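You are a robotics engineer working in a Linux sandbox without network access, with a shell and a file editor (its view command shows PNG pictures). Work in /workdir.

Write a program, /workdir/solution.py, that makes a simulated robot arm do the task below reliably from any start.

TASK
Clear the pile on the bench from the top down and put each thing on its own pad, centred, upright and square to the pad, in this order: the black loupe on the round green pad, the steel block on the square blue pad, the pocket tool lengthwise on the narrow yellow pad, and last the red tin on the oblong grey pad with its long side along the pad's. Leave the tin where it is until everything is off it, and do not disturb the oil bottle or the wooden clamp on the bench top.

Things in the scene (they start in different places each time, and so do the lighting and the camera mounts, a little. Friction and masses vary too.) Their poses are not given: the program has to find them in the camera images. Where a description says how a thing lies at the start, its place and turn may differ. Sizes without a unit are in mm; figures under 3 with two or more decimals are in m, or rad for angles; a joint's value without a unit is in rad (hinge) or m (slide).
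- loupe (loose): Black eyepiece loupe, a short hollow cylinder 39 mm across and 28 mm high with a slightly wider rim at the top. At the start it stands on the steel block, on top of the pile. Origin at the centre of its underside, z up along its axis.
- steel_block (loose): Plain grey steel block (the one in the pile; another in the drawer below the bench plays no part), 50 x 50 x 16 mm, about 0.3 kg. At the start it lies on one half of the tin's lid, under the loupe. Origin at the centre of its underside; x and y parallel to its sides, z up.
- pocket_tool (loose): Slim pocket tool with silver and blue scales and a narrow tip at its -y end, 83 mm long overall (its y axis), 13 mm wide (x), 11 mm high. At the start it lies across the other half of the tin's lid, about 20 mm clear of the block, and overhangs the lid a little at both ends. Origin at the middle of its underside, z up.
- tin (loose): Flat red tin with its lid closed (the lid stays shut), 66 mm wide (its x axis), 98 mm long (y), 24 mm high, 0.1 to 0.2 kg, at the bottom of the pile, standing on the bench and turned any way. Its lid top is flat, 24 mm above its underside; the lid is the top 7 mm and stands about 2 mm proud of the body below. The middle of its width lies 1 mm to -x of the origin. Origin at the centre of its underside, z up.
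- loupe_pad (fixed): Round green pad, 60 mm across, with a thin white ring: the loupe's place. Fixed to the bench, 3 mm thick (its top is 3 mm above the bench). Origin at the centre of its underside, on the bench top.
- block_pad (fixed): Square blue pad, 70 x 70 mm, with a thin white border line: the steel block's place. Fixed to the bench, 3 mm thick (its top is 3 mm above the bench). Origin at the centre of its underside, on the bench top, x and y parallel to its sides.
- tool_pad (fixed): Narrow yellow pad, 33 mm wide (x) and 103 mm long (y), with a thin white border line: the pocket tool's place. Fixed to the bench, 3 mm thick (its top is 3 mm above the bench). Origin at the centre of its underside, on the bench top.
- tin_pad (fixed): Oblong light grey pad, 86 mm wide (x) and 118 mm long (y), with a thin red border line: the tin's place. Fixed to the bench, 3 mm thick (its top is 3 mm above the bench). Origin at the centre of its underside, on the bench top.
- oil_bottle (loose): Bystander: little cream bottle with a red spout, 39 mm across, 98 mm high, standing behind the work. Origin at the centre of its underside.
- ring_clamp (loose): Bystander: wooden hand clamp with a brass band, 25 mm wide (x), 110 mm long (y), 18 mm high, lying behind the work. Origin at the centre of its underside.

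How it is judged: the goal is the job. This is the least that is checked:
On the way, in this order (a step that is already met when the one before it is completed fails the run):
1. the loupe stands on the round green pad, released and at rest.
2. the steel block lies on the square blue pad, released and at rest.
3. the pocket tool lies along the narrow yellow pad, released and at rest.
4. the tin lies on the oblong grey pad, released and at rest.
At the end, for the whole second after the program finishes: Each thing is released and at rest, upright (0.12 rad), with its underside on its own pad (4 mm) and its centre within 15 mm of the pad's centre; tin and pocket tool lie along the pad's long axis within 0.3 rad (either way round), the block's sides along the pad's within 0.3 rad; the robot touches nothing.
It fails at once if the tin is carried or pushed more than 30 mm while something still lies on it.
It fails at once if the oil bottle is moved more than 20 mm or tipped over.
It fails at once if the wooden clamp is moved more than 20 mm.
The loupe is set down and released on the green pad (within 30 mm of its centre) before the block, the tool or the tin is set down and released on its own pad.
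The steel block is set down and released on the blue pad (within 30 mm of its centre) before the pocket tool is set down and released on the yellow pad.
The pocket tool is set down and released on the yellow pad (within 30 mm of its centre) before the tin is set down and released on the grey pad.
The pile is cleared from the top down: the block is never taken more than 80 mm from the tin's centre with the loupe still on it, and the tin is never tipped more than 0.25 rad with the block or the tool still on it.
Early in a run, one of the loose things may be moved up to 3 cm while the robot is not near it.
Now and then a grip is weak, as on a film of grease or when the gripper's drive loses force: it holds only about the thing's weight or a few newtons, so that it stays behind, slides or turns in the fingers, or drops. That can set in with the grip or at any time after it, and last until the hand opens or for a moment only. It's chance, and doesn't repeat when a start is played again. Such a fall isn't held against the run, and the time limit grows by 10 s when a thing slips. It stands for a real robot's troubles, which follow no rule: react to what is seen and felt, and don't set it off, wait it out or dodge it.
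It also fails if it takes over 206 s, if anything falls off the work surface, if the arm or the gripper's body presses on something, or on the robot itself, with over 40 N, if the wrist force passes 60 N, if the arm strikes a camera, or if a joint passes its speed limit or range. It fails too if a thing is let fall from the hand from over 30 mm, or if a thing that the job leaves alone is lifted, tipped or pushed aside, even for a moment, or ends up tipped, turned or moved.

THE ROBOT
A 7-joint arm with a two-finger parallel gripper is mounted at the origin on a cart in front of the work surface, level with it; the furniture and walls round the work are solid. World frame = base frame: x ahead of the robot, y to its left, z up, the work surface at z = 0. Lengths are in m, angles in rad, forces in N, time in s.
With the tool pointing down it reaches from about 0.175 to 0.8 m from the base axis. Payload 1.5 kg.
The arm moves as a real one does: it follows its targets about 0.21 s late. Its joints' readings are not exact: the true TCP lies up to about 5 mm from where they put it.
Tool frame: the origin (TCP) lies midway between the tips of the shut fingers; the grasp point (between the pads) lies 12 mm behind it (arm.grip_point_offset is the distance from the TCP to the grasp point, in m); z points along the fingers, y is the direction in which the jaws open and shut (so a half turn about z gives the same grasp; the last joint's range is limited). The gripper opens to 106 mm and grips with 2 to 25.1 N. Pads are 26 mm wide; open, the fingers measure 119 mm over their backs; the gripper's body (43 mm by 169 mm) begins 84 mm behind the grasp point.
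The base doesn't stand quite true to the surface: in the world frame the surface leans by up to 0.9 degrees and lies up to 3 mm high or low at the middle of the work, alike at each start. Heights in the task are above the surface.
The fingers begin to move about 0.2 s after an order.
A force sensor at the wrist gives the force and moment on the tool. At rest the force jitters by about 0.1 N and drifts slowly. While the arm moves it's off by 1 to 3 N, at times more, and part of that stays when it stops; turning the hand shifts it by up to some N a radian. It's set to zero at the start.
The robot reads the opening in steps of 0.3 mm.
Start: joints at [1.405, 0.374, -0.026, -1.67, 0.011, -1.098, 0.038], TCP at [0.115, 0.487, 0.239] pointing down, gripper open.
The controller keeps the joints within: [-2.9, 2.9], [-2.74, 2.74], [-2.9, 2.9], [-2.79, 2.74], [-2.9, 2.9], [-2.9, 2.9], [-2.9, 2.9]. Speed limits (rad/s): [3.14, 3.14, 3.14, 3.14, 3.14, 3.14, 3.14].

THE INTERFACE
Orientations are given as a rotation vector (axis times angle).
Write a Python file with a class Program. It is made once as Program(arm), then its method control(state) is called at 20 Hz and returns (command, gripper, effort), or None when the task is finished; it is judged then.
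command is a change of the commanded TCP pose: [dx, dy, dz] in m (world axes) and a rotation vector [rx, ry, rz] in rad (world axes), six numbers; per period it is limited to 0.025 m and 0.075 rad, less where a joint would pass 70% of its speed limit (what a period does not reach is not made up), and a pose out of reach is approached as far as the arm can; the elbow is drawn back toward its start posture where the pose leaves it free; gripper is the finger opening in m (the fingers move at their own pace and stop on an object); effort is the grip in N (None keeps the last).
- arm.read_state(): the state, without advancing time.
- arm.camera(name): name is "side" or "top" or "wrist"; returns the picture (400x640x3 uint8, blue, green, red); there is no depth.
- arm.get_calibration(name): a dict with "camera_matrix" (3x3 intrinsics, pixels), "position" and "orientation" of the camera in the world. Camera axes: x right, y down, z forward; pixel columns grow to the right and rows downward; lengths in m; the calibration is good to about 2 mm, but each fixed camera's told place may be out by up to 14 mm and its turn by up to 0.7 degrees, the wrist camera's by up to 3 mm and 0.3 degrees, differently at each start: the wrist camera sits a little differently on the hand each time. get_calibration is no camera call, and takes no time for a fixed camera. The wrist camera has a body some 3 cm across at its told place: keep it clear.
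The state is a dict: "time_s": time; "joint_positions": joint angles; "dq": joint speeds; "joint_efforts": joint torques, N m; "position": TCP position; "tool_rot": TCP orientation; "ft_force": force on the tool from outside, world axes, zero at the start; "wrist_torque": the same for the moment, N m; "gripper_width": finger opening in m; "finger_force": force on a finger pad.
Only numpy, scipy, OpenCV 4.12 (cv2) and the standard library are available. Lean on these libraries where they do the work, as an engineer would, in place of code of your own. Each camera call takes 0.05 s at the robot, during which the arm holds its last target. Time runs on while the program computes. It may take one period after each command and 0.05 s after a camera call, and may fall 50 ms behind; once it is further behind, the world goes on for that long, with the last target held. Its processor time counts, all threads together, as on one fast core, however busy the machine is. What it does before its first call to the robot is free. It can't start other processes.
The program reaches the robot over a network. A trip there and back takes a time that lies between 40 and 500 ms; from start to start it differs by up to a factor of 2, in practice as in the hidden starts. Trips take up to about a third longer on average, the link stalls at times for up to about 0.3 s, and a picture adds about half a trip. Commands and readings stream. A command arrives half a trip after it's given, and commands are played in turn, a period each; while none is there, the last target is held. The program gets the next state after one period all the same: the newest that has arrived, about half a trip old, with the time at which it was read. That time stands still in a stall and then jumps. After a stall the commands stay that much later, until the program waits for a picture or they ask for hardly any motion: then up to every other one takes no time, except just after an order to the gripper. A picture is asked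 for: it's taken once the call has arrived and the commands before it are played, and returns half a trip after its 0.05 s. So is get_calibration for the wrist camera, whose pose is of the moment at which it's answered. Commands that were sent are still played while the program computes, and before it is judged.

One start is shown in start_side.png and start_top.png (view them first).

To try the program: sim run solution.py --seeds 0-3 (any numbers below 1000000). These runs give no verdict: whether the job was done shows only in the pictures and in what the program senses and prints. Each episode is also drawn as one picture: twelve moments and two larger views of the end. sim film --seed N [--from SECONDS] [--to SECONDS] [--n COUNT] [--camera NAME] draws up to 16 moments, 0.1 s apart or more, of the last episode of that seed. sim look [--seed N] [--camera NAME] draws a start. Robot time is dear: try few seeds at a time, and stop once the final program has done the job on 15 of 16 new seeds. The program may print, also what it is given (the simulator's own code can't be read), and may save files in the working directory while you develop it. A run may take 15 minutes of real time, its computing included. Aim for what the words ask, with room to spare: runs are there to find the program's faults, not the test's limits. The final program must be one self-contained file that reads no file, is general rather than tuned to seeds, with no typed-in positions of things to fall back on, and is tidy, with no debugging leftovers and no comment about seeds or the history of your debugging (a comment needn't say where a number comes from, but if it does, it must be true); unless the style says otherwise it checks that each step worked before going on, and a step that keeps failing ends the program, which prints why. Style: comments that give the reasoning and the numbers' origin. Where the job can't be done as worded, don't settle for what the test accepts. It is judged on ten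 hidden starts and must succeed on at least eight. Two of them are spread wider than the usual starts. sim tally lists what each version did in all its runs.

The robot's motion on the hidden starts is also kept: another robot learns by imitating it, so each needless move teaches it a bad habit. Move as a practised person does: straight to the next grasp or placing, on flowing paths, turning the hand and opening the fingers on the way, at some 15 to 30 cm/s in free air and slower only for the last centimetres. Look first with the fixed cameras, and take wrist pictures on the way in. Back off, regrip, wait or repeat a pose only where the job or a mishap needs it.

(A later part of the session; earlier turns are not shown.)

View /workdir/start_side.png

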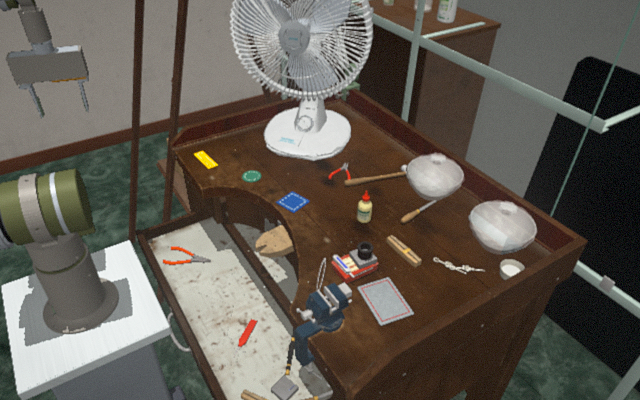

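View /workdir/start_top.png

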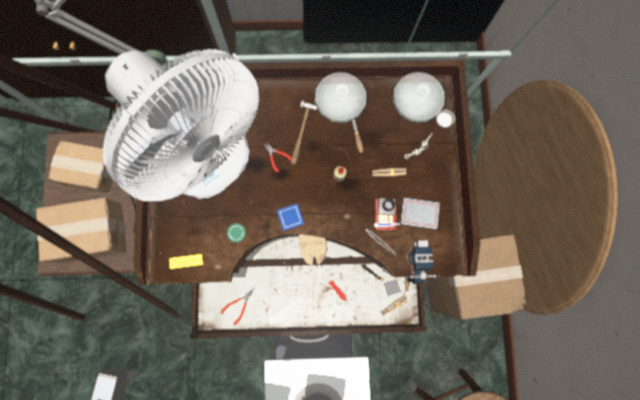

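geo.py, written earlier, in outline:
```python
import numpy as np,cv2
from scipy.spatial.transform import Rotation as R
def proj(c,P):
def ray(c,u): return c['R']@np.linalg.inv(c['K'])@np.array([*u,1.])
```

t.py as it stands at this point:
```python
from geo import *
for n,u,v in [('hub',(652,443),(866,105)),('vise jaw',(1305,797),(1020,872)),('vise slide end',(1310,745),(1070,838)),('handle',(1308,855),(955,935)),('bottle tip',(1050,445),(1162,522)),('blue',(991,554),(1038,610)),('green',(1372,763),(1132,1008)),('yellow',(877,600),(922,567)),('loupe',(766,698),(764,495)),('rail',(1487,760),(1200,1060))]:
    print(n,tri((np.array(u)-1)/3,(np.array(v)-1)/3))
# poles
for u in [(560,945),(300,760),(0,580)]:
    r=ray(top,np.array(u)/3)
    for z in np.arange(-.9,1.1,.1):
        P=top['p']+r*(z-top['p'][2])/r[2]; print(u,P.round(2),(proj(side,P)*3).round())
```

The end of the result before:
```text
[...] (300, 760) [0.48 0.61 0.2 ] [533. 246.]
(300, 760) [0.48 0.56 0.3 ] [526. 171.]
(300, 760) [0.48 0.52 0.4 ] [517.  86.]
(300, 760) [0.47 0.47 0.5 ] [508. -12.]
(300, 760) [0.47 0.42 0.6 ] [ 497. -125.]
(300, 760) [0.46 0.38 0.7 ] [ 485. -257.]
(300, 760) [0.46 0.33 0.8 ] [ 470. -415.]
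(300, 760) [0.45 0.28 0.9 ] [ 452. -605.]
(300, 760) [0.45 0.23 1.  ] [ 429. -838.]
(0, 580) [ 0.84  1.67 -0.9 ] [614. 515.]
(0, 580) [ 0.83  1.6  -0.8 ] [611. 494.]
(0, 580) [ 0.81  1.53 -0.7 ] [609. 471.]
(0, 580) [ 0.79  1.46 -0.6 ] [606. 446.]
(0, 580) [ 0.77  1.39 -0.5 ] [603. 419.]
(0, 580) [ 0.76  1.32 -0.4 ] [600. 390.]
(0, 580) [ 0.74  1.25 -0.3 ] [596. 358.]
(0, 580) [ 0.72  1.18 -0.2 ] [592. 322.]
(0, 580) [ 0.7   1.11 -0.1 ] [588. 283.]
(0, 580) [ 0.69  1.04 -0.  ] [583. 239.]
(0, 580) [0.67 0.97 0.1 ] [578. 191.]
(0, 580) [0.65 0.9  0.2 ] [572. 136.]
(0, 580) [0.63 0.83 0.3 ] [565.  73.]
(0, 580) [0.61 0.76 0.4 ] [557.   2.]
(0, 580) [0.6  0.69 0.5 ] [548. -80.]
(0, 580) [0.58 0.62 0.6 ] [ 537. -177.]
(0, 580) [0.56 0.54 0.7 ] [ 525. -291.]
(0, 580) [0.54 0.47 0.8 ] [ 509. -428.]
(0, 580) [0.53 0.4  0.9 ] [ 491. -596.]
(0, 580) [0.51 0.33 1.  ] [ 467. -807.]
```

```bash
cd /workdir; cat > t.py <<E
from geo import *
X,Y=np.meshgrid(np.arange(.9,0.36,-.002),np.arange(.5,-.5,-.002),indexing='ij')
u=proj(top,np.stack([X,Y,0*X],-1)).astype('f4')
np.set_printoptions(linewidth=200)
im=cv2.imread('p0_top.png'); l=cv2.imread('looks/top_0.png'); print(np.abs(im.astype(int)-l).mean())
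tiles=[]
for s in range(40):
    r=cv2.remap(cv2.imread(f'looks/top_{s}.png'),u[...,0],u[...,1],cv2.INTER_CUBIC)
    h=cv2.cvtColor(cv2.GaussianBlur(r,(0,0),1.5),cv2.COLOR_BGR2HSV)
    H,S,V=[h[...,i].astype(int) for i in range(3)]
    out=[]
    for n,m in dict(g=(H>55)&(H<92)&(S>50)&(V>80),b=(H>98)&(H<122)&(S>90)&(V>110),y=(H>18)&(H<36)&(S>110)&(V>170),gr=(S<60)&(V>110)&(V<235)).items():
        k,lab,st,c=cv2.connectedComponentsWithStats(cv2.morphologyEx(m.astype('u1'),cv2.MORPH_OPEN,np.ones((5,5))))
        want=dict(g=707,b=1225,y=850,gr=2537)[n]
        i=1+np.argmin(abs(np.log(st[1:,4]/want)))
        out.append(f"{n} {st[i,4]} ({.9-c[i,1]*.002:.2f},{.5-c[i,0]*.002:.2f}) {np.median(h[lab==i],0).astype(int)}")
    print(s,*out,sep=' | ')
E
python3 t.py
```

```text
2.5622994791666667
0 | g 514 (0.49,-0.42) [ 69  66 162] | b 1278 (0.71,-0.02) [109 116 219] | y 77 (0.69,0.14) [ 24 143 237] | gr 2899 (0.59,-0.31) [ 12  14 203]
1 | g 636 (0.56,-0.26) [ 67  66 181] | b 1253 (0.65,-0.09) [108 117 209] | y 1003 (0.69,0.14) [ 28 129 252] | gr 2721 (0.55,0.36) [  8  31 194]
2 | g 603 (0.51,0.28) [ 70  68 164] | b 1173 (0.66,-0.28) [110 117 176] | y 947 (0.56,-0.31) [ 24 139 251] | gr 2706 (0.65,0.18) [  8  26 196]
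3 | g 647 (0.62,0.23) [ 73  69 183] | b 1200 (0.49,0.40) [109 121 222] | y 966 (0.68,-0.22) [ 25 131 253] | gr 2907 (0.64,-0.01) [137  15 223]
4 | g 706 (0.60,-0.38) [ 72  69 184] | b 1297 (0.59,-0.26) [108 129 227] | y 1009 (0.49,0.36) [ 28 132 245] | gr 1785 (0.40,0.19) [ 19  25 176]
5 | g 694 (0.70,-0.03) [ 72  75 191] | b 1241 (0.70,0.18) [109 127 227] | y 866 (0.67,-0.12) [ 30 126 246] | gr 2935 (0.57,-0.35) [  5  23 220]
6 | g 648 (0.56,0.41) [ 75  70 182] | b 1141 (0.70,0.09) [110 119 200] | y 846 (0.60,0.12) [ 29 126 244] | gr 2396 (0.52,0.13) [ 16  27 171]
7 | g 675 (0.63,-0.09) [ 74  68 171] | b 1300 (0.62,-0.30) [109 125 221] | y 995 (0.64,0.25) [ 28 131 250] | gr 2958 (0.68,0.08) [150  20 221]
8 | g 648 (0.61,0.18) [ 70  71 174] | b 1120 (0.52,0.28) [108 126 199] | y 935 (0.65,-0.04) [ 30 128 245] | gr 2738 (0.63,-0.35) [ 11  29 219]
9 | g 670 (0.65,-0.33) [ 75  70 180] | b 1168 (0.55,0.24) [109 124 223] | y 918 (0.57,-0.30) [ 27 130 250] | gr 2711 (0.58,0.39) [  9  27 215]
10 | g 478 (0.56,0.28) [ 69  61 169] | b 1226 (0.71,-0.18) [109 119 218] | y 782 (0.60,-0.31) [ 28 123 254] | gr 2441 (0.51,0.15) [ 17  33 211]
11 | g 645 (0.57,0.42) [ 72  65 157] | b 1245 (0.67,-0.06) [109 121 214] | y 947 (0.60,-0.20) [ 26 133 253] | gr 2262 (0.48,0.12) [ 17  27 151]
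12 | g 656 (0.56,-0.27) [ 73  69 188] | b 1261 (0.68,-0.14) [109 125 210] | y 621 (0.64,0.15) [ 29 124 252] | gr 2803 (0.60,0.28) [ 11  10 220]
13 | g 722 (0.67,-0.12) [ 71  69 182] | b 1277 (0.65,-0.28) [110 121 199] | y 1023 (0.64,-0.01) [ 26 134 251] | gr 2356 (0.52,0.12) [ 19  27 200]
14 | g 307 (0.58,0.19) [ 71  76 157] | b 1121 (0.54,-0.38) [109 118 216] | y 895 (0.65,-0.27) [ 26 134 252] | gr 2790 (0.67,0.06) [  8  28 213]
15 | g 659 (0.61,0.28) [ 74  67 184] | b 1251 (0.64,-0.30) [109 124 209] | y 958 (0.61,-0.12) [ 29 127 242] | gr 5851 (0.48,0.22) [ 18  30 209]
16 | g 648 (0.57,-0.31) [ 72  70 181] | b 1303 (0.69,-0.23) [108 132 232] | y 327 (0.58,-0.00) [ 30 120 253] | gr 2795 (0.67,0.16) [ 21  14 228]
17 | g 439 (0.62,-0.24) [ 68  64 159] | b 952 (0.66,-0.31) [108 121 183] | y 926 (0.70,0.13) [ 27 132 252] | gr 2759 (0.59,0.29) [ 12  33 221]
18 | g 629 (0.66,0.07) [ 71  66 176] | b 1140 (0.60,-0.31) [110 114 182] | y 721 (0.52,0.35) [ 28 126 254] | gr 2742 (0.69,-0.12) [ 13  25 189]
19 | g 558 (0.68,0.21) [ 71  63 172] | b 1131 (0.52,0.44) [109 113 197] | y 976 (0.62,0.00) [ 26 134 251] | gr 2446 (0.50,0.13) [ 18  27 223]
20 | g 329 (0.58,-0.36) [ 72  68 150] | b 1010 (0.68,-0.21) [110 114 194] | y 388 (0.62,0.18) [ 28 123 255] | gr 3646 (0.42,-0.16) [ 19  23 217]
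21 | g 681 (0.54,-0.33) [ 72  70 189] | b 1261 (0.66,-0.22) [109 125 228] | y 847 (0.64,0.09) [ 26 131 251] | gr 2348 (0.49,0.15) [ 17  26 154]
22 | g 637 (0.66,0.13) [ 71  69 183] | b 1226 (0.67,-0.23) [109 123 214] | y 301 (0.55,0.06) [ 29 122 253] | gr 2693 (0.49,0.43) [170  25 211]
23 | g 584 (0.62,0.29) [ 68  62 178] | b 1038 (0.65,0.15) [109 116 194] | y 975 (0.68,-0.18) [ 26 134 253] | gr 2711 (0.68,0.00) [ 12  30 207]
24 | g 619 (0.60,-0.06) [ 75  68 188] | b 1255 (0.57,0.21) [109 131 232] | y 935 (0.62,-0.30) [ 28 133 240] | gr 2907 (0.68,-0.17) [150  20 207]
25 | g 453 (0.74,0.02) [ 68  64 171] | b 997 (0.69,0.17) [109 113 196] | y 936 (0.58,-0.35) [ 24 140 249] | gr 2842 (0.56,0.34) [ 10  21 204]
26 | g 644 (0.65,-0.30) [ 74  66 180] | b 1218 (0.56,0.43) [110 121 213] | y 927 (0.56,-0.01) [ 26 127 251] | gr 2838 (0.61,0.27) [138  18 200]
27 | g 634 (0.56,0.34) [ 73  68 182] | b 1230 (0.68,0.26) [109 121 210] | y 911 (0.67,-0.10) [ 26 132 251] | gr 4817 (0.57,0.13) [ 22  27 194]
28 | g 690 (0.57,-0.26) [ 76  73 187] | b 1316 (0.65,-0.12) [110 124 215] | y 955 (0.48,0.40) [ 26 134 251] | gr 2876 (0.57,0.27) [102   9 196]
29 | g 650 (0.63,-0.14) [ 67  61 159] | b 1199 (0.64,0.11) [109 119 201] | y 936 (0.56,-0.36) [ 24 142 251] | gr 2755 (0.46,0.37) [  3  21 216]
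30 | g 652 (0.59,-0.35) [ 76  67 187] | b 1050 (0.63,0.10) [109 120 208] | y 860 (0.48,0.42) [ 26 130 251] | gr 2355 (0.52,0.12) [ 16  22 140]
Traceback (most recent call last):
  File "/workdir/t.py", line 15, in <module>
    i=1+np.argmin(abs(np.log(st[1:,4]/want)))
        ~~~~~~~~~^^^^^^^^^^^^^^^^^^^^^^^^^^^^
ValueError: attempt to get argmin of an empty sequence
```

```bash
cd /workdir; mkdir -p d; cat > probe1.py <<E
import numpy as np, cv2, pickle
from scipy.spatial.transform import Rotation as R
def down(yaw): return R.from_euler('z',yaw)*R.from_euler('x',np.pi)
class Program:
    def __init__(s, arm):
        s.arm=arm; s.log=[]; s.pics=[]; s.g=0.106; s.e=None
        st=arm.read_state(); s.p=st['position'].copy(); s.R=R.from_rotvec(st['tool_rot']); s.gen=s.run()
    def hold(s,n):
        for i in range(n): yield np.zeros(6)
    def go(s,p,yaw,v=.25):
        p=np.array(p); d=p-s.p; rv=(down(yaw)*s.R.inv()).as_rotvec()
        n=int(max(np.linalg.norm(d)/v*1.5,np.linalg.norm(rv)/1.2*1.5,.4)*20)
        u=np.linspace(0,1,n+1); u=np.diff(u*u*(3-2*u))
        p0=s.p.copy()
        for k in u:
            s.p=s.p+d*k
            yield np.r_[d*k,rv*k]
        s.R=down(yaw)
    def pic(s,n=8):
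        yield from s.hold(n)
        a=s.arm.read_state(); im=s.arm.camera('wrist'); b=s.arm.read_state(); c=s.arm.get_calibration('wrist'); e=s.arm.read_state()
        s.pics.append(dict(im=im,a=a,b=b,c=c,e=e,cmd=s.p.copy()))
    def run(s):
        yield from s.hold(10)
        yield from s.pic(0)
        yield from s.go([.48,.24,.2],0); yield from s.pic()
        yield from s.go([.55,.235,.12],0); yield from s.pic()
        yield from s.go([.55,.235,.10],-1.57); yield from s.pic()
        s.g=.06
        yield from s.go([.55,.235,.10],1.57); yield from s.pic()
        s.g=.0
        yield from s.go([.655,.105,.08],0); yield from s.pic()
        s.g=.03
        yield from s.go([.705,-.02,.08],0); yield from s.pic()
        yield from s.go([.58,-.31,.15],0); yield from s.pic()
        yield from s.go([.46,-.33,.2],-1.57); yield from s.pic()
        yield from s.go([.60,-.1,.15],0)
        s.g=0.
        yield from s.go([.60,-.1,.02],0); yield from s.pic()
        f0=s.st['ft_force'][2]
        for i in range(140):
            if s.st['ft_force'][2]-f0>10: break
            s.p=s.p+[0,0,-.00025]
            yield np.array([0,0,-.00025,0,0,0])
        yield from s.pic(15)
        yield from s.go([.60,-.1,.05],0); yield from s.hold(10)
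        pickle.dump((s.log,s.pics),open('/workdir/d/p1.pkl','wb'))
    def control(s, st):
        s.st=st
        c=next(s.gen,None)
        if c is None: return None
        s.log.append(dict(st,cmd=s.p.copy(),g=s.g))
        return c,s.g,s.e
E
sim run probe1.py --seeds 0
cat > t.py <<E
import pickle,numpy as np,cv2
from scipy.spatial.transform import Rotation as R
np.set_printoptions(precision=4,suppress=True,linewidth=200)
log,pics=pickle.load(open('d/p1.pkl','rb'))
for i,p in enumerate(pics):
    e=p['e'];Rt=R.from_rotvec(e['tool_rot'])
    print(i,p['a']['time_s'],p['b']['time_s'],e['time_s'],'err',e['position']-p['cmd'],p['b']['position']-e['position'],'he',Rt.inv().apply(p['c']['position']-e['position']),(Rt.inv()*R.from_rotvec(p['c']['orientation'])).as_rotvec(),'zax',Rt.as_matrix()[:,2],e['ft_force'],e['joint_positions'])
    cv2.imwrite(f'd/w{i}.png',p['im'])
cv2.imwrite('m0.png',np.vstack([np.hstack([p['im'] for p in pics[1+3*i:4+3*i]]) for i in range(3)]))
for l in log[-125::2]: print(l['time_s'],l['cmd'],l['position'],l['ft_force'])
for l in log[8:65]: print(l['time_s'],l['cmd'],l['position'],l['ft_force'])
E
python3 t.py
```

View /workdir/m0.png

```text
seed 0: ran (41.18 s)
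  peaks (forces smoothed over 0.04 s; joint_speed as a share of its limit): {'wrist_N': 22.11, 'joint_speed': 0.34}
seed 0 drawn, picture: /workdir/pics/film_2_0.png
1 run
0 0.3417 0.875 1.175 err [-0.     -0.     -0.0001] [ 0. -0. -0.] he [ 0.0818  0.0122 -0.1529] [-0.2351 -0.2339  1.5572] zax [-0.0046 -0.0135 -0.9999] [-0.0085 -0.1316 -0.2156] [ 1.4055  0.3807 -0.0251 -1.6768  0.0128 -1.0984  0.0378]
1 4.15 4.6833 4.9667 err [0.0019 0.0035 0.0059] [0.0001 0.0003 0.0001] he [ 0.0817  0.0122 -0.1528] [-0.2351 -0.2339  1.5572] zax [ 0.0141 -0.0013 -0.9999] [ 0.4216 -0.5017 -0.0316] [ 0.6626  0.5274 -0.2181 -1.5574  0.1166 -1.0581  0.4175]
2 5.9667 6.475 6.75 err [0.002  0.0036 0.0058] [0.0003 0.0004 0.0007] he [ 0.0818  0.0122 -0.1529] [-0.2351 -0.2339  1.5572] zax [ 0.0141 -0.0014 -0.9999] [ 0.4493 -0.481   0.0912] [ 0.5157  0.6992 -0.1051 -1.4736  0.0736 -0.9605  0.3938]
3 9.1417 9.65 9.9417 err [0.0018 0.0034 0.0058] [ 0.0001 -0.0001  0.0001] he [ 0.0817  0.0122 -0.1529] [-0.2351 -0.2339  1.5572] zax [-0.0014 -0.0141 -0.9999] [-0.1241 -1.2142 -0.0555] [ 0.5963  0.777  -0.2448 -1.4283  0.1928 -0.9673  1.8789]
4 14.225 14.7917 15.0833 err [0.0018 0.0034 0.0059] [-0.0002  0.0001 -0.    ] he [ 0.0818  0.0122 -0.1529] [-0.235  -0.2339  1.5572] zax [ 0.0013  0.014  -0.9999] [-0.2821  0.1149 -0.0359] [ 0.2293  0.6455  0.3247 -1.6139 -0.2301 -0.9128 -0.9368]
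5 17.4333 17.9583 18.2333 err [0.0019 0.0035 0.0059] [0.0005 0.0001 0.0002] he [ 0.0818  0.0122 -0.1529] [-0.235  -0.2339  1.5572] zax [ 0.014  -0.0013 -0.9999] [ 0.453  -0.6477 -0.0683] [ 0.2203  0.8452 -0.0348 -1.289   0.0262 -0.9943  0.1835]
6 19.4333 19.9833 20.2667 err [0.0019 0.0036 0.0056] [-0.0001  0.0006  0.0001] he [ 0.0817  0.0122 -0.1529] [-0.2351 -0.2339  1.5572] zax [ 0.0139 -0.0013 -0.9999] [ 0.4478 -0.4476  0.0024] [-0.0131  0.9078  0.05   -1.1432 -0.0465 -1.0778  0.0393]
7 22.5833 23.2167 23.5417 err [0.0022 0.0033 0.0061] [ 0.      0.0003 -0.0001] he [ 0.0818  0.0122 -0.1529] [-0.2351 -0.2339  1.5572] zax [ 0.0148 -0.0017 -0.9999] [ 0.4698 -0.3121  0.0337] [-0.4884  0.7307  0.0677 -1.2881 -0.0451 -1.1103 -0.4182]
8 25.7833 26.5583 26.8583 err [0.0018 0.0034 0.0058] [-0.      0.      0.0001] he [ 0.0817  0.0122 -0.1529] [-0.2351 -0.2339  1.5572] zax [-0.0014 -0.014  -0.9999] [-0.2176 -1.2024 -0.0485] [-0.4326  0.5771 -0.211  -1.4728  0.1149 -1.0977  0.9085]
9 29.9917 30.7083 30.9917 err [0.0016 0.0034 0.0058] [-0.0004  0.0001  0.0001] he [ 0.0817  0.0122 -0.1529] [-0.2351 -0.2339  1.5573] zax [ 0.0138 -0.0014 -0.9999] [ 0.4472 -0.497   0.2197] [-0.1998  0.7965  0.1262 -1.5804 -0.1309 -0.759  -0.0171]
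10 37.8833 38.35 38.6667 err [0.0019 0.0034 0.0105] [-0.  0. -0.] he [ 0.0817  0.0122 -0.1529] [-0.2351 -0.2339  1.5572] zax [ 0.0126 -0.0024 -0.9999] [-5.415   2.5425 21.3104] [-0.1428  0.8556  0.0375 -1.5547 -0.0444 -0.7192 -0.0846]
32.5333 [ 0.6   -0.1    0.012] [ 0.6019 -0.0966  0.0213] [ 0.4781 -0.4162  0.0554]
32.6083 [ 0.6    -0.1     0.0115] [ 0.6018 -0.0966  0.0209] [ 0.4593 -0.696   0.1931]
32.7083 [ 0.6   -0.1    0.011] [ 0.6018 -0.0965  0.0204] [ 0.5923 -0.5754  0.1542]
32.85 [ 0.6    -0.1     0.0105] [ 0.6018 -0.0965  0.0197] [ 0.3015 -0.7019  0.0848]
32.9417 [ 0.6  -0.1   0.01] [ 0.6019 -0.0965  0.0193] [ 0.3038 -0.5952  0.0075]
33.05 [ 0.6    -0.1     0.0095] [ 0.6018 -0.0966  0.0188] [ 0.4611 -0.4183  0.183 ]
33.1333 [ 0.6   -0.1    0.009] [ 0.6018 -0.0966  0.0183] [ 0.6538 -0.4028 -0.0086]
33.2583 [ 0.6    -0.1     0.0085] [ 0.6018 -0.0966  0.0177] [ 0.8476 -0.3869  0.1496]
33.35 [ 0.6   -0.1    0.008] [ 0.6018 -0.0965  0.0172] [ 0.8734 -0.6694  0.2518]
33.4417 [ 0.6    -0.1     0.0075] [ 0.6018 -0.0966  0.0168] [ 0.5734 -0.4963  0.1943]
33.5333 [ 0.6   -0.1    0.007] [ 0.6018 -0.0966  0.0163] [ 0.3909 -0.6025  0.296 ]
33.65 [ 0.6    -0.1     0.0065] [ 0.6019 -0.0966  0.0158] [ 0.7945 -0.4989  0.1831]
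33.725 [ 0.6   -0.1    0.006] [ 0.6018 -0.0966  0.0154] [ 0.3202 -0.3959  0.0477]
33.8583 [ 0.6    -0.1     0.0055] [ 0.6018 -0.0966  0.0147] [ 0.7729 -0.5977  0.2012]
33.9583 [ 0.6   -0.1    0.005] [ 0.6019 -0.0965  0.0142] [ 0.4838 -0.6095  0.3265]
34.0 [ 0.6    -0.1     0.0045] [ 0.6018 -0.0966  0.014 ] [ 0.5735 -0.7152  0.4293]
34.15 [ 0.6   -0.1    0.004] [ 0.6019 -0.0966  0.0133] [ 0.6651 -0.5839  0.2049]
34.2167 [ 0.6    -0.1     0.0035] [ 0.6019 -0.0966  0.0129] [ 0.3061 -0.5205 -0.0073]
34.35 [ 0.6   -0.1    0.003] [ 0.6018 -0.0965  0.0122] [ 0.6661 -0.5207  0.092 ]
34.3917 [ 0.6    -0.1     0.0025] [ 0.6019 -0.0966  0.0121] [ 0.2782 -0.6974  0.017 ]
34.5167 [ 0.6   -0.1    0.002] [ 0.6018 -0.0966  0.0114] [ 0.6812 -0.3462  0.268 ]
34.6417 [ 0.6    -0.1     0.0015] [ 0.6019 -0.0966  0.0108] [ 0.439  -0.469   0.1642]
34.7167 [ 0.6   -0.1    0.001] [ 0.6018 -0.0966  0.0104] [ 0.5421 -0.5225  0.398 ]
34.8583 [ 0.6    -0.1     0.0005] [ 0.6019 -0.0966  0.0097] [ 0.4705 -0.1349  0.2527]
34.95 [ 0.6 -0.1  0. ] [ 0.6019 -0.0966  0.0093] [ 0.5409 -0.64    0.1549]
35.0417 [ 0.6    -0.1    -0.0005] [ 0.6018 -0.0966  0.0088] [ 0.6186 -0.4053 -0.0542]
35.1583 [ 0.6   -0.1   -0.001] [ 0.6019 -0.0966  0.0082] [ 0.793  -0.7226  0.0312]
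35.25 [ 0.6    -0.1    -0.0015] [ 0.6018 -0.0966  0.0077] [ 0.3504 -0.6882  0.3548]
35.3417 [ 0.6   -0.1   -0.002] [ 0.6018 -0.0965  0.0073] [ 0.5569 -0.5271  0.4259]
35.4583 [ 0.6    -0.1    -0.0025] [ 0.6019 -0.0966  0.0067] [ 0.2532 -0.7525  0.151 ]
35.55 [ 0.6   -0.1   -0.003] [ 0.6018 -0.0966  0.0062] [ 0.5576 -0.7648  0.19  ]
35.6417 [ 0.6    -0.1    -0.0035] [ 0.6018 -0.0966  0.0058] [ 0.6182 -0.6342  0.0234]
35.7167 [ 0.6   -0.1   -0.004] [ 0.6018 -0.0966  0.0054] [ 0.4217 -0.4071 -0.0307]
35.8583 [ 0.6    -0.1    -0.0045] [ 0.6019 -0.0965  0.0047] [ 0.2576 -0.3874  0.0868]
35.9583 [ 0.6   -0.1   -0.005] [ 0.6018 -0.0966  0.0042] [ 0.421  -0.5704  0.1748]
36.0583 [ 0.6    -0.1    -0.0055] [ 0.6018 -0.0965  0.0037] [ 0.5145 -0.4248  0.4147]
36.0917 [ 0.6   -0.1   -0.006] [ 0.6018 -0.0965  0.0035] [ 0.4724 -0.4509  0.1728]
36.2167 [ 0.6    -0.1    -0.0065] [ 0.6018 -0.0966  0.0029] [ 0.2808 -0.7325  0.1464]
36.3417 [ 0.6   -0.1   -0.007] [ 0.6018 -0.0966  0.0023] [ 0.441  -0.6674  0.109 ]
36.4583 [ 0.6    -0.1    -0.0075] [ 0.6018 -0.0966  0.0017] [ 0.4252 -0.6882  0.0437]
36.525 [ 0.6   -0.1   -0.008] [ 0.6018 -0.0966  0.0014] [ 0.8159 -0.6392  0.0327]
36.6583 [ 0.6    -0.1    -0.0085] [ 0.6018 -0.0966  0.0007] [ 0.4351 -0.524  -0.0589]
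36.6917 [ 0.6   -0.1   -0.009] [ 0.6018 -0.0966  0.0005] [ 0.5174 -0.3487 -0.1884]
36.85 [ 0.6    -0.1    -0.0095] [ 0.6018 -0.0966 -0.    ] [-0.0088 -0.3351  1.5409]
36.95 [ 0.6  -0.1  -0.01] [ 0.6018 -0.0966 -0.0001] [-0.4334  0.227   4.275 ]
37.025 [ 0.6    -0.1    -0.0105] [ 0.6019 -0.0966 -0.0001] [-1.0995  0.4856  6.4593]
37.15 [ 0.6    -0.1    -0.0108] [ 0.6019 -0.0966 -0.0001] [-2.      0.8247  9.4116]
37.25 [ 0.6    -0.1    -0.0108] [ 0.6019 -0.0966 -0.0001] [-2.4949  1.1058 11.2564]
37.3583 [ 0.6    -0.1    -0.0108] [ 0.6019 -0.0966 -0.0002] [-3.008   1.4737 13.4741]
37.4583 [ 0.6    -0.1    -0.0108] [ 0.6019 -0.0966 -0.0002] [-3.6399  1.6839 15.4733]
37.5583 [ 0.6    -0.1    -0.0108] [ 0.6019 -0.0966 -0.0002] [-4.1745  2.0529 17.4008]
37.6583 [ 0.6    -0.1    -0.0108] [ 0.6018 -0.0966 -0.0002] [-4.7586  2.1961 19.3505]
37.7583 [ 0.6    -0.1    -0.0108] [ 0.6019 -0.0966 -0.0002] [-5.0852  2.4593 20.4948]
37.8333 [ 0.6    -0.1    -0.0108] [ 0.6019 -0.0966 -0.0002] [-5.2027  2.5362 20.8931]
38.7167 [ 0.6    -0.1    -0.0013] [ 0.6019 -0.0966 -0.0002] [-5.3982  2.6536 21.4043]
38.8 [ 0.6    -0.1     0.0196] [ 0.6019 -0.0966 -0.0002] [-5.3614  2.6011 21.3468]
38.9167 [ 0.6    -0.1     0.0405] [ 0.6019 -0.0966 -0.0002] [-5.3664  2.6065 21.3353]
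39.0 [ 0.6  -0.1   0.05] [ 0.6019 -0.0966 -0.0002] [-5.4511  2.5174 21.3068]
39.1 [ 0.6  -0.1   0.05] [ 0.6019 -0.0966 -0.0002] [-4.035   1.7215 15.9341]
39.2167 [ 0.6  -0.1   0.05] [ 0.6001 -0.0963  0.0033] [-1.0627  0.5093 -1.7001]
39.325 [ 0.6  -0.1   0.05] [ 0.6017 -0.0964  0.0217] [-0.0562  0.5713 -0.6799]
39.4083 [ 0.6  -0.1   0.05] [ 0.6032 -0.0968  0.0372] [ 0.2189 -1.1801  1.0516]
39.5083 [ 0.6  -0.1   0.05] [ 0.6033 -0.0969  0.0485] [-0.1294 -0.561   0.1742]
0.2583 [0.1135 0.4831 0.2327] [0.1135 0.4831 0.2327] [-0.115   0.1452 -0.0307]
0.2667 [0.1135 0.4831 0.2327] [0.1135 0.4831 0.2327] [-0.0592 -0.0993 -0.1035]
0.3417 [0.1139 0.4828 0.2326] [0.1135 0.483  0.2326] [-0.2185  0.105   0.0403]
1.2083 [0.1151 0.482  0.2325] [0.1135 0.4831 0.2326] [ 0.0378  0.0447 -0.1896]
1.2583 [0.117  0.4808 0.2324] [0.1135 0.4831 0.2326] [ 0.0149 -0.0319 -0.1287]
1.3167 [0.1197 0.479  0.2321] [0.1135 0.4831 0.2326] [-0.0995 -0.0561 -0.2157]
1.3667 [0.123  0.4768 0.2318] [0.1135 0.4831 0.2326] [-0.096   0.1793 -0.1232]
1.3917 [0.127  0.4741 0.2315] [0.1135 0.4831 0.2326] [-0.1157 -0.0045 -0.1382]
1.4417 [0.1317 0.4711 0.2311] [0.1135 0.4831 0.2326] [-0.0593 -0.0835 -0.2203]
1.4833 [0.1369 0.4676 0.2306] [0.1135 0.4831 0.2326] [-0.0457 -0.0059 -0.0888]
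1.5333 [0.1427 0.4638 0.2301] [0.1135 0.4831 0.2326] [-0.0522  0.0387 -0.1176]
1.6083 [0.149  0.4596 0.2295] [0.1135 0.4831 0.2326] [-0.0704  0.2101 -0.0586]
1.6333 [0.1558 0.4551 0.2289] [0.1136 0.483  0.2326] [-0.2188  0.0764  0.053 ]
1.6833 [0.1631 0.4502 0.2283] [0.1145 0.4829 0.2331] [-0.6012  0.0875 -0.5737]
1.7667 [0.1708 0.4451 0.2276] [0.1184 0.4824 0.235 ] [-0.4758  1.3246 -0.6349]
1.8083 [0.1789 0.4397 0.2268] [0.1208 0.4818 0.2359] [-0.519   0.7798 -0.5576]
1.8333 [0.1874 0.4341 0.2261] [0.1224 0.4812 0.2362] [-0.1808  0.5436  0.1372]
1.8833 [0.1963 0.4282 0.2253] [0.1258 0.4791 0.2364] [ 0.1016  0.022  -0.3128]
1.925 [0.2054 0.4221 0.2245] [0.1292 0.477  0.2363] [0.7528 0.5644 0.0494]
1.975 [0.2149 0.4159 0.2236] [0.1338 0.474  0.2362] [-0.3191 -0.6337 -0.0418]
2.05 [0.2245 0.4094 0.2228] [0.1417 0.469  0.2358] [1.2225 0.5337 0.2454]
2.1167 [0.2345 0.4029 0.2219] [0.1498 0.4638 0.2353] [-0.6391 -0.294   0.9818]
2.1667 [0.2446 0.3962 0.221 ] [0.1556 0.46   0.235 ] [-0.0943 -0.3029 -0.6114]
2.2167 [0.2548 0.3894 0.2201] [0.16   0.4572 0.2346] [-1.1086 -0.5897  0.4036]
2.2417 [0.2652 0.3825 0.2191] [0.1621 0.4558 0.2343] [-0.0852 -0.3582  0.1546]
2.275 [0.2757 0.3755 0.2182] [0.1654 0.4536 0.234 ] [0.5214 0.9884 0.5034]
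2.35 [0.2862 0.3686 0.2173] [0.1758 0.4468 0.2331] [-0.0566  0.4932 -0.6405]
2.4 [0.2968 0.3615 0.2163] [0.1838 0.4417 0.2325] [ 0.0046 -0.2642 -1.0561]
2.4667 [0.3073 0.3545 0.2154] [0.1947 0.4345 0.2315] [-0.2093  0.6087  0.1225]
2.5 [0.3179 0.3475 0.2145] [0.2005 0.4307 0.231 ] [-0.8365  0.0125 -0.7499]
2.55 [0.3283 0.3406 0.2135] [0.2095 0.4248 0.2305] [-0.3998  0.1465 -0.102 ]
2.6167 [0.3387 0.3337 0.2126] [0.2222 0.4167 0.23  ] [-0.1955 -0.4216 -0.2938]
2.6667 [0.349  0.3269 0.2117] [0.2319 0.4104 0.2292] [ 0.1644  0.0702 -0.4102]
2.675 [0.3591 0.3202 0.2108] [0.2335 0.4093 0.229 ] [ 0.634   0.3481 -0.698 ]
2.725 [0.369  0.3136 0.2099] [0.2433 0.4028 0.2281] [ 1.2289  1.263  -2.0468]
2.8167 [0.3787 0.3072 0.209 ] [0.2618 0.3904 0.2264] [ 0.5245  0.7712 -0.2276]
2.8417 [0.3881 0.301  0.2082] [0.2668 0.3868 0.2257] [ 0.0203 -0.2105  0.4839]
2.8833 [0.3973 0.2949 0.2074] [0.275  0.3804 0.2245] [ 0.2571 -1.851   0.244 ]
2.95 [0.4061 0.289  0.2066] [0.2887 0.3709 0.223 ] [1.2241 0.0105 0.6798]
3.0 [0.4146 0.2834 0.2058] [0.2992 0.3641 0.2221] [-1.0236 -2.475   0.9489]
3.0583 [0.4227 0.278  0.2051] [0.3113 0.3561 0.221 ] [0.5058 0.0052 1.8469]
3.1 [0.4305 0.2729 0.2044] [0.3199 0.3503 0.2202] [1.5334 1.5276 0.7453]
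3.15 [0.4377 0.268  0.2038] [0.3303 0.3434 0.2193] [ 0.8065  0.0652 -0.3625]
3.1917 [0.4446 0.2635 0.2032] [0.3388 0.3378 0.2185] [ 0.024  -1.3008  0.7698]
3.2083 [0.4509 0.2593 0.2026] [0.3422 0.3355 0.2182] [-0.3593 -1.444   0.1398]
3.2583 [0.4566 0.2555 0.2021] [0.3523 0.3288 0.2172] [ 1.4658 -0.2107  0.3285]
3.3583 [0.4619 0.252  0.2016] [0.3722 0.3159 0.2154] [ 0.5652 -1.7945 -0.7135]
3.375 [0.4665 0.249  0.2012] [0.3754 0.3137 0.2151] [-0.474  -1.4048 -0.8359]
3.425 [0.4705 0.2463 0.2008] [0.3848 0.3074 0.2142] [-0.6029 -0.3551  1.0319]
3.5083 [0.4738 0.2441 0.2006] [0.3999 0.2973 0.2128] [ 1.4425  0.0963 -1.2886]
3.5333 [0.4765 0.2423 0.2003] [0.4043 0.2943 0.2124] [ 1.7121 -0.4795 -1.9448]
3.5583 [0.4784 0.2411 0.2001] [0.4086 0.2914 0.212 ] [ 1.4544 -2.3217 -0.9098]
3.6083 [0.4796 0.2403 0.2   ] [0.4169 0.2859 0.2112] [ 0.3629  0.4041 -2.1934]
3.7083 [0.48 0.24 0.2 ] [0.4323 0.2754 0.2097] [ 0.3207 -1.7529  0.1158]
3.7667 [0.48 0.24 0.2 ] [0.4405 0.2698 0.2089] [ 0.7874 -0.9652  0.4208]
3.7917 [0.48 0.24 0.2 ] [0.4439 0.2674 0.2086] [ 0.5477 -1.3624  0.2553]
3.825 [0.48 0.24 0.2 ] [0.4482 0.2643 0.2082] [ 2.1385 -0.8455  0.288 ]
```

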